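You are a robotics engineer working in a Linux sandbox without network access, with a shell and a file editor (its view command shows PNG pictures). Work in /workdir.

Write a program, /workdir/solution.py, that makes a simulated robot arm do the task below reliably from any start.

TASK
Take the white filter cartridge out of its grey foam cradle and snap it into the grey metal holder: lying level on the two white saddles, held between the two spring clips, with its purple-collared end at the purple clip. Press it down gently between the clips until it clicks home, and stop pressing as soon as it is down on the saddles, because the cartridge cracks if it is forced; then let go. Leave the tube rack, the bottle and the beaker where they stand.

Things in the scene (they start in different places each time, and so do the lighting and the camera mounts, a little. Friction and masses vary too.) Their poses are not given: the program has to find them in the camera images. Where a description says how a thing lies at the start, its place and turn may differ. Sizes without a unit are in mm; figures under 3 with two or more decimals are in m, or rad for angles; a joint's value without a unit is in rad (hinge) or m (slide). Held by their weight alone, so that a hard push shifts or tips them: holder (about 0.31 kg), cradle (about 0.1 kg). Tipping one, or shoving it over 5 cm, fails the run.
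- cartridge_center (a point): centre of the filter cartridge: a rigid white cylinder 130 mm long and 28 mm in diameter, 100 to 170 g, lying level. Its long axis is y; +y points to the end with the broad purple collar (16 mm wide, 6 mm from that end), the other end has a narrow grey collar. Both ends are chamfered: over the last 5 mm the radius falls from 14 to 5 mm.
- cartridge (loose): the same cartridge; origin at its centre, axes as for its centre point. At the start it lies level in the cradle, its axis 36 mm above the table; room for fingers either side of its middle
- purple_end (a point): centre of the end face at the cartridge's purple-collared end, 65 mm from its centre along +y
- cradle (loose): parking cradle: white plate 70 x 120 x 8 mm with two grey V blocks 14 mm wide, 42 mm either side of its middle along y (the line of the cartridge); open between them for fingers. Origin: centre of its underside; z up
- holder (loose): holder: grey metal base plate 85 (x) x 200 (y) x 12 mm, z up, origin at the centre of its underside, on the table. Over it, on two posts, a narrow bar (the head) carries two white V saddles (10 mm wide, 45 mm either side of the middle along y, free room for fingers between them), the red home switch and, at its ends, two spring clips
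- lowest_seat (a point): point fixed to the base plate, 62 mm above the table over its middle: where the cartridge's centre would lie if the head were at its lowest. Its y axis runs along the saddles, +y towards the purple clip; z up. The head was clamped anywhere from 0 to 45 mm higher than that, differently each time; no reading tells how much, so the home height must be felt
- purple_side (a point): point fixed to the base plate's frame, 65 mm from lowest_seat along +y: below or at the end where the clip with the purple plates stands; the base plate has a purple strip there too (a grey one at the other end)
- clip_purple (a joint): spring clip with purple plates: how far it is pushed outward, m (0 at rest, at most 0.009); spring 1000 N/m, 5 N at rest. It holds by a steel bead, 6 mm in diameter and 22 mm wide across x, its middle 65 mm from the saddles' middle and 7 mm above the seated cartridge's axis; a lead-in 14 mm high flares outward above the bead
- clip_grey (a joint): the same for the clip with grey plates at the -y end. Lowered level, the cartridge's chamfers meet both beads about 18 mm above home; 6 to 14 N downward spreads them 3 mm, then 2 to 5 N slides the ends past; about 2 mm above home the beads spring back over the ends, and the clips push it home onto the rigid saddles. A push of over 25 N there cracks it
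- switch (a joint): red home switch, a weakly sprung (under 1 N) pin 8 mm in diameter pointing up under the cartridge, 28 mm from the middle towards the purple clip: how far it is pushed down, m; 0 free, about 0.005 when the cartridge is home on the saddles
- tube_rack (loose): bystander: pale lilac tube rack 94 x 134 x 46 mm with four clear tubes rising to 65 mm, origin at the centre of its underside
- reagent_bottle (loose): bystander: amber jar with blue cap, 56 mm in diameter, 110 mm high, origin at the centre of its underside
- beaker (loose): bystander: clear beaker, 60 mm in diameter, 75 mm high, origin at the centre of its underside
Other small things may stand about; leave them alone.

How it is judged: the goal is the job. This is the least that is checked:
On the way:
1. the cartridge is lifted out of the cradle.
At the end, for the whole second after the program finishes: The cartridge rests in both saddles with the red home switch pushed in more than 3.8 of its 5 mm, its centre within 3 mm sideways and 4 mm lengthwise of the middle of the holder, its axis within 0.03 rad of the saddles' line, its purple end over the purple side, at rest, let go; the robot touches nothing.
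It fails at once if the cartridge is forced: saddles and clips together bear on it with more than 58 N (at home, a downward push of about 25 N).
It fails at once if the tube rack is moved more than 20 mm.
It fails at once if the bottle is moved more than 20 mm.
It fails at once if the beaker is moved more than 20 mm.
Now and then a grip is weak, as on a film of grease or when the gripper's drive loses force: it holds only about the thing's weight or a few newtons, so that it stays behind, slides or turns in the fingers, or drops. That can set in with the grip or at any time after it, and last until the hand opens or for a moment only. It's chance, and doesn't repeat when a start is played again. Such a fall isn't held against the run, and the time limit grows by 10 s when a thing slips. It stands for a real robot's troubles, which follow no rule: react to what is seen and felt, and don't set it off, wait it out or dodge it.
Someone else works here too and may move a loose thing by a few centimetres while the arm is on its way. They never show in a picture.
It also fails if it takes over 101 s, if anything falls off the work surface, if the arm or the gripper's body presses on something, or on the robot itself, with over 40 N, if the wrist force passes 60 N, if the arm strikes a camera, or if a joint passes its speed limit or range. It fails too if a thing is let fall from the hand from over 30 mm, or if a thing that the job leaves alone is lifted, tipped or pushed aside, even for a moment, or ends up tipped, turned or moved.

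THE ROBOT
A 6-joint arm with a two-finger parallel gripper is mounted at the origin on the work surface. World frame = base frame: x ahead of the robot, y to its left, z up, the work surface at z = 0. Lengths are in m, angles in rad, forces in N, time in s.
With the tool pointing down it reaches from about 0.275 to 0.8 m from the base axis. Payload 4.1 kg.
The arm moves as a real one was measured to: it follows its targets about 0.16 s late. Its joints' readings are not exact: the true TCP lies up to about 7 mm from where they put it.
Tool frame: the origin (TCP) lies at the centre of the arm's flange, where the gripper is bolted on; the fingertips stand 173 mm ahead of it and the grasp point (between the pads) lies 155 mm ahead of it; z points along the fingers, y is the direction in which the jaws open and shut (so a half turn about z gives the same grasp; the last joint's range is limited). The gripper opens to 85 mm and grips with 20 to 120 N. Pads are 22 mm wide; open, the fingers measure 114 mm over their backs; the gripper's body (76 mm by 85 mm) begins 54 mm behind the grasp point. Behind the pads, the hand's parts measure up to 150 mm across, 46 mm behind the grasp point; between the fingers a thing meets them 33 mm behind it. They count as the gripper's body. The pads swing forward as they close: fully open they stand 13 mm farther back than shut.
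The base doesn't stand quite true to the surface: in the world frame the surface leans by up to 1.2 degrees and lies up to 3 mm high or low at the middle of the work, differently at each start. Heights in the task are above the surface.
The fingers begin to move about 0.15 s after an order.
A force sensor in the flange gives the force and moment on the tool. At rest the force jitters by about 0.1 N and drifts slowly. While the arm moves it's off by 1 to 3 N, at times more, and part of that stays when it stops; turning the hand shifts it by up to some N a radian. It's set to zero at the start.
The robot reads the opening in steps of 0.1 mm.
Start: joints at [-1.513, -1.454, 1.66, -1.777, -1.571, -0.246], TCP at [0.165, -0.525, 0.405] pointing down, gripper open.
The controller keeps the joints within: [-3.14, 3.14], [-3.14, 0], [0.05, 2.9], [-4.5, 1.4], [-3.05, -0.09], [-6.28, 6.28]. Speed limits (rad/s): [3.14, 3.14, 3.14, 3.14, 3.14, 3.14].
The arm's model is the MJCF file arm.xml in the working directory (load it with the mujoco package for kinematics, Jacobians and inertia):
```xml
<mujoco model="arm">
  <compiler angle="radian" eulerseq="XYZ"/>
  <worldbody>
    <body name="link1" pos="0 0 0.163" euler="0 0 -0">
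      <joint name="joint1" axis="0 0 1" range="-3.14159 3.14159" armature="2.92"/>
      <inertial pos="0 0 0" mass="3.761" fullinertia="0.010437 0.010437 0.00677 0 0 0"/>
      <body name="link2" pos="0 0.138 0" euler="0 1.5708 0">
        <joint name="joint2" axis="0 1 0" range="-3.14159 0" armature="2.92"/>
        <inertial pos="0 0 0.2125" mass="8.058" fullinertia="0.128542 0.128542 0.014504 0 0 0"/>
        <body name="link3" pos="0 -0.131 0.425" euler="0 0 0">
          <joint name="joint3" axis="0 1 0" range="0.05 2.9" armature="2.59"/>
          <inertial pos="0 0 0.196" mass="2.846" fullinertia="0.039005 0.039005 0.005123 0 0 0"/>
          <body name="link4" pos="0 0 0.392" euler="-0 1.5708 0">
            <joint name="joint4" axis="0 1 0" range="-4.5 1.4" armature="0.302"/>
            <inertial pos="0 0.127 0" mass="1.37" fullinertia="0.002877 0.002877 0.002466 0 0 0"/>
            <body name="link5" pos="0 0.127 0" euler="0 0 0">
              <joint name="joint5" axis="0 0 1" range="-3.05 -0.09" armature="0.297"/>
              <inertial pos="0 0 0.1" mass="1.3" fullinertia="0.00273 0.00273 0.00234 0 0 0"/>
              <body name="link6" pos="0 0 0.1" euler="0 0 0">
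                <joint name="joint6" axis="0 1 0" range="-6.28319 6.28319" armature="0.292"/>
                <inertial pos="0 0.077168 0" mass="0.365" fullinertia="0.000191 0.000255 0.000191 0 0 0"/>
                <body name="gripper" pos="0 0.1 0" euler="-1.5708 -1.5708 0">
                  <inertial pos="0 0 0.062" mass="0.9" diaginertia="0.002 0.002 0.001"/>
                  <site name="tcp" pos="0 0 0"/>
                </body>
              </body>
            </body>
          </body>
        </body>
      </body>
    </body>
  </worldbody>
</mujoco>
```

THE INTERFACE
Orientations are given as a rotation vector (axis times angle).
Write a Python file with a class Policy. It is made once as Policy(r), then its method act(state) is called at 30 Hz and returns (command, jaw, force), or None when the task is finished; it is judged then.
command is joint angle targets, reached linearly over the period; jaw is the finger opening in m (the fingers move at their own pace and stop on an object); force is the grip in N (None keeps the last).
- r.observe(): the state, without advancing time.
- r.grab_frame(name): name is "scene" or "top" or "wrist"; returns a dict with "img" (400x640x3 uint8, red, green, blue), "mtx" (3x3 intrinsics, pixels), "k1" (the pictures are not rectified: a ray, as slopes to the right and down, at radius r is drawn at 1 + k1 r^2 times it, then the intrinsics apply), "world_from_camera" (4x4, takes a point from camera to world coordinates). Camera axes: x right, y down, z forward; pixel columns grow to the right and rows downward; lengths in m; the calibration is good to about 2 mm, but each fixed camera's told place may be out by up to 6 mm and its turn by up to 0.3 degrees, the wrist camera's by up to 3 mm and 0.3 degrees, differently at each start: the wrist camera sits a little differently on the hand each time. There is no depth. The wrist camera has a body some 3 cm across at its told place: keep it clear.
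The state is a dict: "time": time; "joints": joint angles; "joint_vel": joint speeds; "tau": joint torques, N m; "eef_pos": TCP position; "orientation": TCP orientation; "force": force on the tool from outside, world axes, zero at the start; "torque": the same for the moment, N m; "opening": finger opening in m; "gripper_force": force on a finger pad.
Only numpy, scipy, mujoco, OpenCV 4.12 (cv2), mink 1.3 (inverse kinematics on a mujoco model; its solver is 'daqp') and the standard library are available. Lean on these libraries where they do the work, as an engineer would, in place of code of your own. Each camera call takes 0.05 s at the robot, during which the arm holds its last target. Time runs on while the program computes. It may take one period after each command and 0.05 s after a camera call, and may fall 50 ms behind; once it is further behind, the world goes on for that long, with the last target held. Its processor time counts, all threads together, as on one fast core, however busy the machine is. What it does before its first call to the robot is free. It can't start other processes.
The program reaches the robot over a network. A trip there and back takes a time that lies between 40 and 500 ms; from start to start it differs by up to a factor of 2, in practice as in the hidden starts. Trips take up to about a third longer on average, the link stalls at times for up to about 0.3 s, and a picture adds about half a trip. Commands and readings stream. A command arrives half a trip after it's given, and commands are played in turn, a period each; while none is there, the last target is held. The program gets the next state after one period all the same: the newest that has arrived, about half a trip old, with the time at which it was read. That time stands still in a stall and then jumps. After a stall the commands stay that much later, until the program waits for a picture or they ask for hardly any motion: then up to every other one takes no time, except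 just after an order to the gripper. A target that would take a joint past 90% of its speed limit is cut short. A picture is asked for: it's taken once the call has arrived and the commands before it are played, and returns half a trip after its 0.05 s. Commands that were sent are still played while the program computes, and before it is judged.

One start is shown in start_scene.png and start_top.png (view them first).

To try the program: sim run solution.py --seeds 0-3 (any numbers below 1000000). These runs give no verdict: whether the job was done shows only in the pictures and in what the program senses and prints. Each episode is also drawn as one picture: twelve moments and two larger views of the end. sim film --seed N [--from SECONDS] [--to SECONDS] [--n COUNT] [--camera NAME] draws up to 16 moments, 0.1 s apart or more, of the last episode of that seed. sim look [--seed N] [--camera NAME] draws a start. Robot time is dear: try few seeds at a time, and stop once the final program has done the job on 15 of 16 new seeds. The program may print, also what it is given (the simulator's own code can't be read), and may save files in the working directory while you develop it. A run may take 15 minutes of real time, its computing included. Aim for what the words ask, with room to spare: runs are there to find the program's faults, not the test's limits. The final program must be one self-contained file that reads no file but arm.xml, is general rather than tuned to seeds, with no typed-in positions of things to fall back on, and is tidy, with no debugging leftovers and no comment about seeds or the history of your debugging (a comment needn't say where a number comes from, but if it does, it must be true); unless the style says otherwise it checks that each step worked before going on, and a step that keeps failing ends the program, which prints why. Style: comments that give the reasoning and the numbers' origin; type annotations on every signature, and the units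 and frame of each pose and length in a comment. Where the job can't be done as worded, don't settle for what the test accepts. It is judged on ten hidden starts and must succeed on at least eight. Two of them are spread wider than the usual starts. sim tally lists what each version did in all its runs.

View /workdir/start_scene.png

View /workdir/start_top.png

```bash
cd /workdir; ls -la; sim --help; sim run --help; sim look --help; sim film --help; nproc; python -V
```

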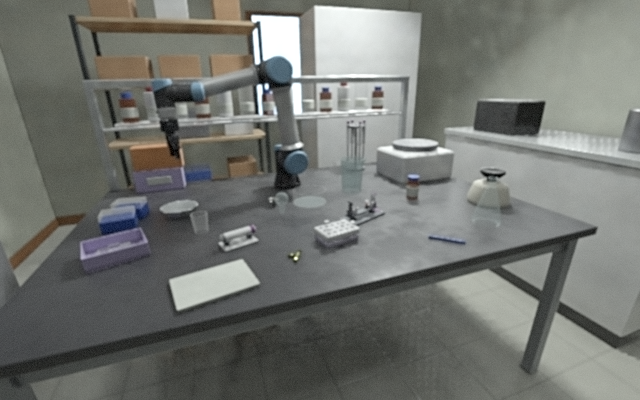

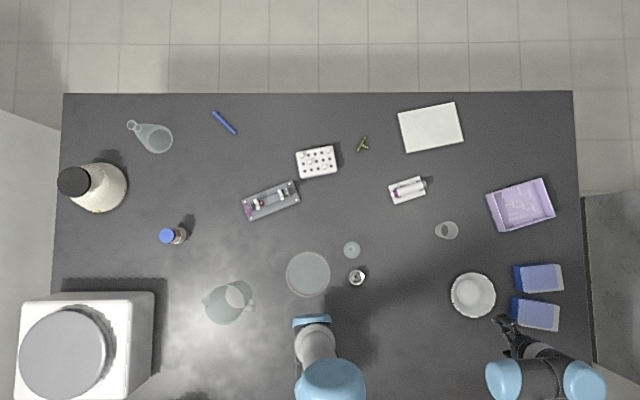

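```text
total 688
drwxr-xr-x  3 agent agent   4096 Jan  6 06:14 .
drwxr-xr-x 23 root  root    4096 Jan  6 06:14 ..
-rw-r--r--  1 agent agent   1903 Jan  1  1970 arm.xml
drwxr-xr-x  2 agent agent   4096 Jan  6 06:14 pics
-rw-r--r--  1 agent agent 354316 Jan  1  1970 start_scene.png
-rw-r--r--  1 agent agent 330159 Jan  1  1970 start_top.png
usage: sim [-h] {run,look,film,tally} ...

positional arguments:
  {run,look,film,tally}

options:
  -h, --help            show this help message and exit
usage: sim run [-h] [--seeds SEEDS] [--film] program

positional arguments:
  program

options:
  -h, --help     show this help message and exit
  --seeds SEEDS
  --film
usage: sim look [-h] [--seed SEED] [--camera CAMERA]

options:
  -h, --help       show this help message and exit
  --seed SEED
  --camera CAMERA
usage: sim film [-h] [--seed SEED] [--from START] [--to STOP] [--n N]
                [--camera CAMERA]

options:
  -h, --help       show this help message and exit
  --seed SEED
  --from START
  --to STOP
  --n N
  --camera CAMERA
4
Python 3.13.15
```

```bash
cd /workdir; ls pics; for s in 0 1 2 3; do sim look --seed $s --camera top; done; sim look --seed 0 --camera wrist; ls pics; sim tally; python -c "import matplotlib" ; pip list 2>/dev/null
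```

```text
picture: /workdir/pics/look_1.png
picture: /workdir/pics/look_2.png
picture: /workdir/pics/look_3.png
picture: /workdir/pics/look_4.png
picture: /workdir/pics/look_5.png
look_1.png
look_2.png
look_3.png
look_4.png
look_5.png
no runs yet
Traceback (most recent call last):
  File "<string>", line 1, in <module>
    import matplotlib
ModuleNotFoundError: No module named 'matplotlib'
```

```bash
cd /workdir; python -c "
import cv2,numpy as np
im=[cv2.imread(f'pics/look_{i}.png') for i in range(1,5)]
print(im[0].shape)
cv2.imwrite('m.png',np.vstack([np.hstack(im[:2]),np.hstack(im[2:])]))"
```

View /workdir/m.png

View /workdir/pics/look_5.png

```text
(400, 640, 3)
```

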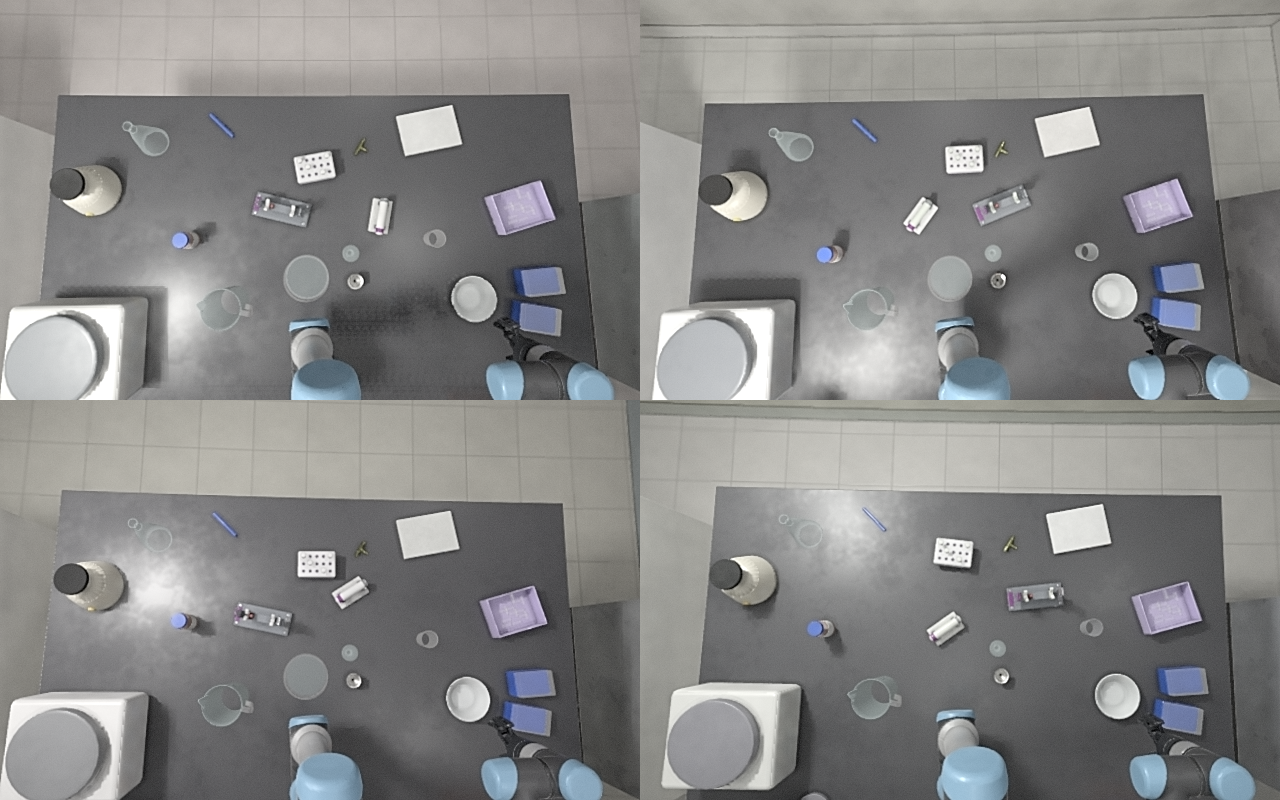

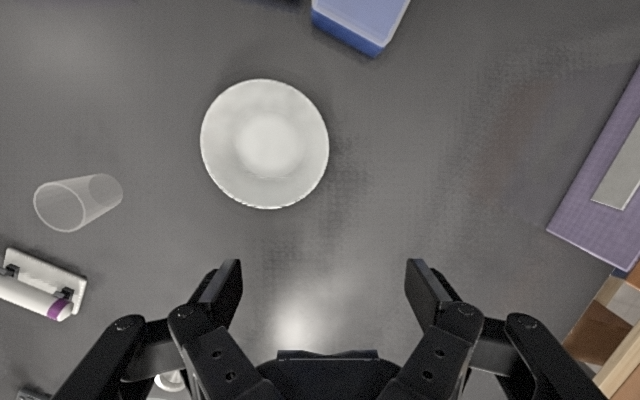

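```bash
cd /workdir; mkdir -p d; cat > probe0.py <<'E'
import numpy as np, pickle, time
from scipy.spatial.transform import Rotation as R
np.set_printoptions(precision=4,suppress=True)
class Policy:
    def __init__(s,r):
        s.r=r; st=r.observe(); print(st)
        out={'st':st}
        for n in ['scene','top','wrist']:
            f=r.grab_frame(n); out[n]=f; print(n,f['mtx'],f['k1'],f['world_from_camera'],r.observe()['time'], f.keys())
        T=np.eye(4);T[:3,:3]=R.from_rotvec(st['orientation']).as_matrix();T[:3,3]=st['eef_pos']
        print(T,np.linalg.inv(T)@out['wrist']['world_from_camera'])
        pickle.dump(out,open(f'/workdir/d/p0_{int(time.time()*10)}.pkl','wb'))
    def act(s,st): return None
E
sim run probe0.py --seeds 0-1; ls d pics; sim tally
```

```text
seed 0: ran (2.63 s)
  peaks (forces smoothed over 0.04 s; joint_speed as a share of its limit): {'wrist_N': 0.02, 'joint_speed': 0.0}
  printed:
    {'time': 0.0, 'joints': array([-1.5131, -1.4535,  1.66  , -1.7773, -1.5708, -0.2461]), 'joint_vel': array([ 0.0001, -0.0003, -0.0002, -0.0006, -0.0004, -0.0001]), 'tau': array([ -0.1759, -27.5606, -22.7148,  -2.5255,  -0.004 ,   0.0017]), 'eef_pos': array([ 0.1645, -0.5248,  0.4047]), 'orientation': array([-2.532 ,  1.8597,  0.    ]), 'force': array([0., 0., 0.]), 'torque': array([-0.    , -0.0005,  0.0003]), 'gripper_force': 0.0, 'opening': 0.085426}
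    scene [[311.911    0.     316.9365]
     [  0.     311.911  205.3739]
     [  0.       0.       1.    ]] -0.023808516036457207 [[ 0.3292  0.3609 -0.8726  1.6105]
     [ 0.9441 -0.1107  0.3104 -0.3878]
     [ 0.0154 -0.926  -0.3771  0.5179]
     [ 0.      0.      0.      1.    ]] 0.2667 dict_keys(['img', 'mtx', 'k1', 'world_from_camera'])
    top [[334.9311   0.     323.214 ]
     [  0.     334.9311 201.0407]
     [  0.       0.       1.    ]] 0.023614473339718237 [[-0.0073 -0.9936  0.1125  0.4466]
     [-0.9999  0.0083  0.0082 -0.0404]
     [-0.0091 -0.1124 -0.9936  1.2116]
     [ 0.      0.      0.      1.    ]] 0.7167 dict_keys(['img', 'mtx', 'k1', 'world_from_camera'])
    wrist [[281.9344   0.     319.1135]
     [  0.     281.9344 202.4547]
     [  0.       0.       1.    ]] -0.02374525683619135 [[-0.9541 -0.2854 -0.0911  0.1879]
     [-0.2996  0.908   0.2929 -0.5996]
     [-0.0009  0.3067 -0.9518  0.3744]
     [ 0.      0.      0.      1.    ]] 1.1583 dict_keys(['img', 'mtx', 'k1', 'world_from_camera'])
    [[ 0.2992 -0.9542 -0.      0.1645]
     [-0.9542 -0.2992  0.     -0.5248]
     [-0.     -0.     -1.      0.4047]
     [ 0.      0.      0.      1.    ]] [[ 0.0005 -0.9518 -0.3067  0.0784]
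     [ 1.      0.0007 -0.0007  0.0001]
     [ 0.0009 -0.3067  0.9518  0.0303]
     [ 0.      0.      0.      1.    ]]
seed 1: ran (2.39 s)
  peaks (forces smoothed over 0.04 s; joint_speed as a share of its limit): {'wrist_N': 0.02, 'joint_speed': 0.0}
  printed:
    {'time': 0.0, 'joints': array([-1.5131, -1.4535,  1.66  , -1.7773, -1.5708, -0.2461]), 'joint_vel': array([ 0.0004, -0.0002, -0.0003,  0.0001,  0.0008,  0.0006]), 'tau': array([  0.4814, -27.9979, -22.6433,  -2.5061,   0.0282,   0.0039]), 'eef_pos': array([ 0.1645, -0.5248,  0.4047]), 'orientation': array([ 2.532 , -1.8597,  0.    ]), 'force': array([0., 0., 0.]), 'torque': array([0.0053, 0.0035, 0.002 ]), 'gripper_force': 0.0, 'opening': 0.085426}
    scene [[311.911    0.     316.9365]
     [  0.     311.911  205.3739]
     [  0.       0.       1.    ]] -0.023808516036457207 [[ 0.3499  0.3199 -0.8805  1.6213]
     [ 0.9368 -0.1191  0.329  -0.4051]
     [ 0.0004 -0.9399 -0.3414  0.4658]
     [ 0.      0.      0.      1.    ]] 0.2583 dict_keys(['img', 'mtx', 'k1', 'world_from_camera'])
    top [[334.9311   0.     323.214 ]
     [  0.     334.9311 201.0407]
     [  0.       0.       1.    ]] 0.023614473339718237 [[-0.0204 -0.9943  0.1045  0.4482]
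     [-0.9998  0.0204 -0.0016 -0.0153]
     [-0.0006 -0.1046 -0.9945  1.2328]
     [ 0.      0.      0.      1.    ]] 0.6083 dict_keys(['img', 'mtx', 'k1', 'world_from_camera'])
    wrist [[281.9344   0.     319.1135]
     [  0.     281.9344 202.4547]
     [  0.       0.       1.    ]] -0.02374525683619135 [[-0.9541 -0.2854 -0.0911  0.1879]
     [-0.2996  0.908   0.2929 -0.5996]
     [-0.0009  0.3067 -0.9518  0.3744]
     [ 0.      0.      0.      1.    ]] 0.9833 dict_keys(['img', 'mtx', 'k1', 'world_from_camera'])
    [[ 0.2991 -0.9542 -0.      0.1645]
     [-0.9542 -0.2991 -0.     -0.5248]
     [ 0.      0.     -1.      0.4047]
     [ 0.      0.      0.      1.    ]] [[ 0.0005 -0.9518 -0.3067  0.0784]
     [ 1.      0.0007 -0.0007  0.0001]
     [ 0.0009 -0.3067  0.9518  0.0303]
     [ 0.      0.      0.      1.    ]]
2 run
d:
p0_17992161958.pkl
p0_17992161961.pkl

pics:
look_1.png
look_2.png
look_3.png
look_4.png
look_5.png
version 1, probe0.py: 2 runs, on seeds 0-1; peak wrist force 0 N, highest fall 0 mm, largest shift of a thing to be left alone 0 mm
The program as it stands hasn't run.
```

```bash
cd /workdir; cat > probe1.py <<'E'
import numpy as np, pickle, time, mujoco, mink, cv2
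from scipy.spatial.transform import Rotation as R
np.set_printoptions(precision=4,suppress=True)
PX={0.4466:dict(h=((256,204),(306,214)),c=((379,231),(382,201))),0.4482:dict(h=((336,214),(388,197)),c=((272,230),(290,200)))}
def back(f,uv,z):
    p=cv2.undistortPoints(np.array([[uv]],float),f['mtx'],np.array([f['k1'],0,0,0]))[0,0]
    T=f['world_from_camera'];d=T[:3,:3]@[*p,1];return T[:3,3]+d*(z-T[2,3])/d[2]
def Rd(y): return np.array([[np.cos(y),np.sin(y),0],[np.sin(y),-np.cos(y),0],[0,0,-1]])
class Policy:
    def __init__(s,r):
        s.m=mujoco.MjModel.from_xml_path('arm.xml'); s.c=mink.Configuration(s.m)
        s.t=mink.FrameTask('tcp','site',1,1); s.r=r; s.st=r.observe(); s.q=s.st['joints'].copy(); s.c.update(s.q)
        s.p=s.st['eef_pos'].copy(); M=R.from_rotvec(s.st['orientation']).as_matrix(); s.y=np.arctan2(M[1,0],M[0,0])
        s.g=s.run(); s.fr=[]; s.log=[]; s.jaw=.085
    def ik(s,p,y):
        s.t.set_target(mink.SE3.from_rotation_and_translation(mink.SO3.from_matrix(Rd(y)),p))
        for _ in range(3): s.c.integrate_inplace(mink.solve_ik(s.c,[s.t],1,'daqp',1e-8),1)
        return s.c.q.copy()
    def mv(s,p,y,v=.35):
        p=np.array(p,float); y=s.y+(y-s.y+np.pi)%(2*np.pi)-np.pi
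        n=int(30*max(.5,1.9*np.linalg.norm(p-s.p)/v/1.3,abs(y-s.y)/1.1));p0,y0=s.p,s.y
        for i in range(1,n+1):
            u=i/n;u=u**3*(10-15*u+6*u*u); s.p=p0+(p-p0)*u; s.y=y0+(y-y0)*u; s.q=s.ik(s.p,s.y); yield
        for i in range(12): yield
    def pic(s,n,tag):
        f=s.r.grab_frame(n); f['tag']=tag; f['st']=s.r.observe(); f['cmd']=(s.p.copy(),s.y); s.fr.append(f); return f
    def run(s):
        f=s.pic('top','top'); s.pic('scene','scene')
        k=PX[round(f['world_from_camera'][0,3],4)]
        yield from s.mv([.45,0,.5],0); s.pic('wrist','over')
        for n,z in (('h',.012),('c',.036)):
            a,b=[back(f,uv,z) for uv in k[n]]; c=(a+b)/2; u=(a-b)/np.linalg.norm(a-b); y=np.arctan2(u[1],u[0]); w=np.cross([0,0,1],u); c[2]=0
            print(n,c,y)
            h=.17 if n=='h' else .09
            for du,dw,dz,dy in [(0,0,h+.1,0),(-.04,0,h,0),(-.04,.09,h,0),(0,0,h,0),(0,0,h,np.pi/2),(0,.08,h,np.pi/2),(0,0,h,np.pi)][:7 if n=='h' else 5]:
                yield from s.mv(c+du*u+dw*w+[0,0,dz+.155],y-dy); s.pic('wrist',n)
        pickle.dump((s.fr,s.log),open(f'/workdir/d/p1_{f["world_from_camera"][0,3]:.4f}.pkl','wb'))
    def act(s,st):
        s.st=st
        try: next(s.g)
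        except StopIteration: return None
        s.log.append((st,s.q.copy()))
        return s.q,s.jaw,None
E
sim run probe1.py --seeds 0-1; ls d pics
cat > mont.py <<'E'
import cv2,numpy as np
def mont(ims,n,fn):
    ims=list(ims)
    while len(ims)%n: ims.append(np.zeros_like(ims[0]))
    cv2.imwrite(fn,np.vstack([np.hstack(ims[i:i+n]) for i in range(0,len(ims),n)])[...,::-1])
E
python -c "
import pickle;from mont import *
fr,_=pickle.load(open('d/p1_0.4466.pkl','rb'));mont([f['img'] for f in fr[2:14]],3,'m.png')"
```

View /workdir/m.png

```text
seed 0: ran (26.4 s)
  peaks (forces smoothed over 0.04 s; joint_speed as a share of its limit): {'wrist_N': 1.89, 'joint_speed': 0.64}
  printed:
    h [0.5548 0.1218 0.    ] 1.3650787614181425
    c [ 0.5254 -0.2312  0.    ] 3.0156782791152925
seed 1: ran (26.16 s)
  peaks (forces smoothed over 0.04 s; joint_speed as a share of its limit): {'wrist_N': 2.08, 'joint_speed': 0.79}
  printed:
    h [ 0.5573 -0.1589  0.    ] 1.866606745521085
    c [0.5271 0.1346 0.    ] 2.5913777094661277
seed 0 drawn, picture: /workdir/pics/film_4_0.png
seed 1 drawn, picture: /workdir/pics/film_4_1.png
2 run
d:
p0_17992161958.pkl
p0_17992161961.pkl
p1_0.4466.pkl
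p1_0.4482.pkl

pics:
film_4_0.png
film_4_1.png
look_1.png
look_2.png
look_3.png
look_4.png
look_5.png
```

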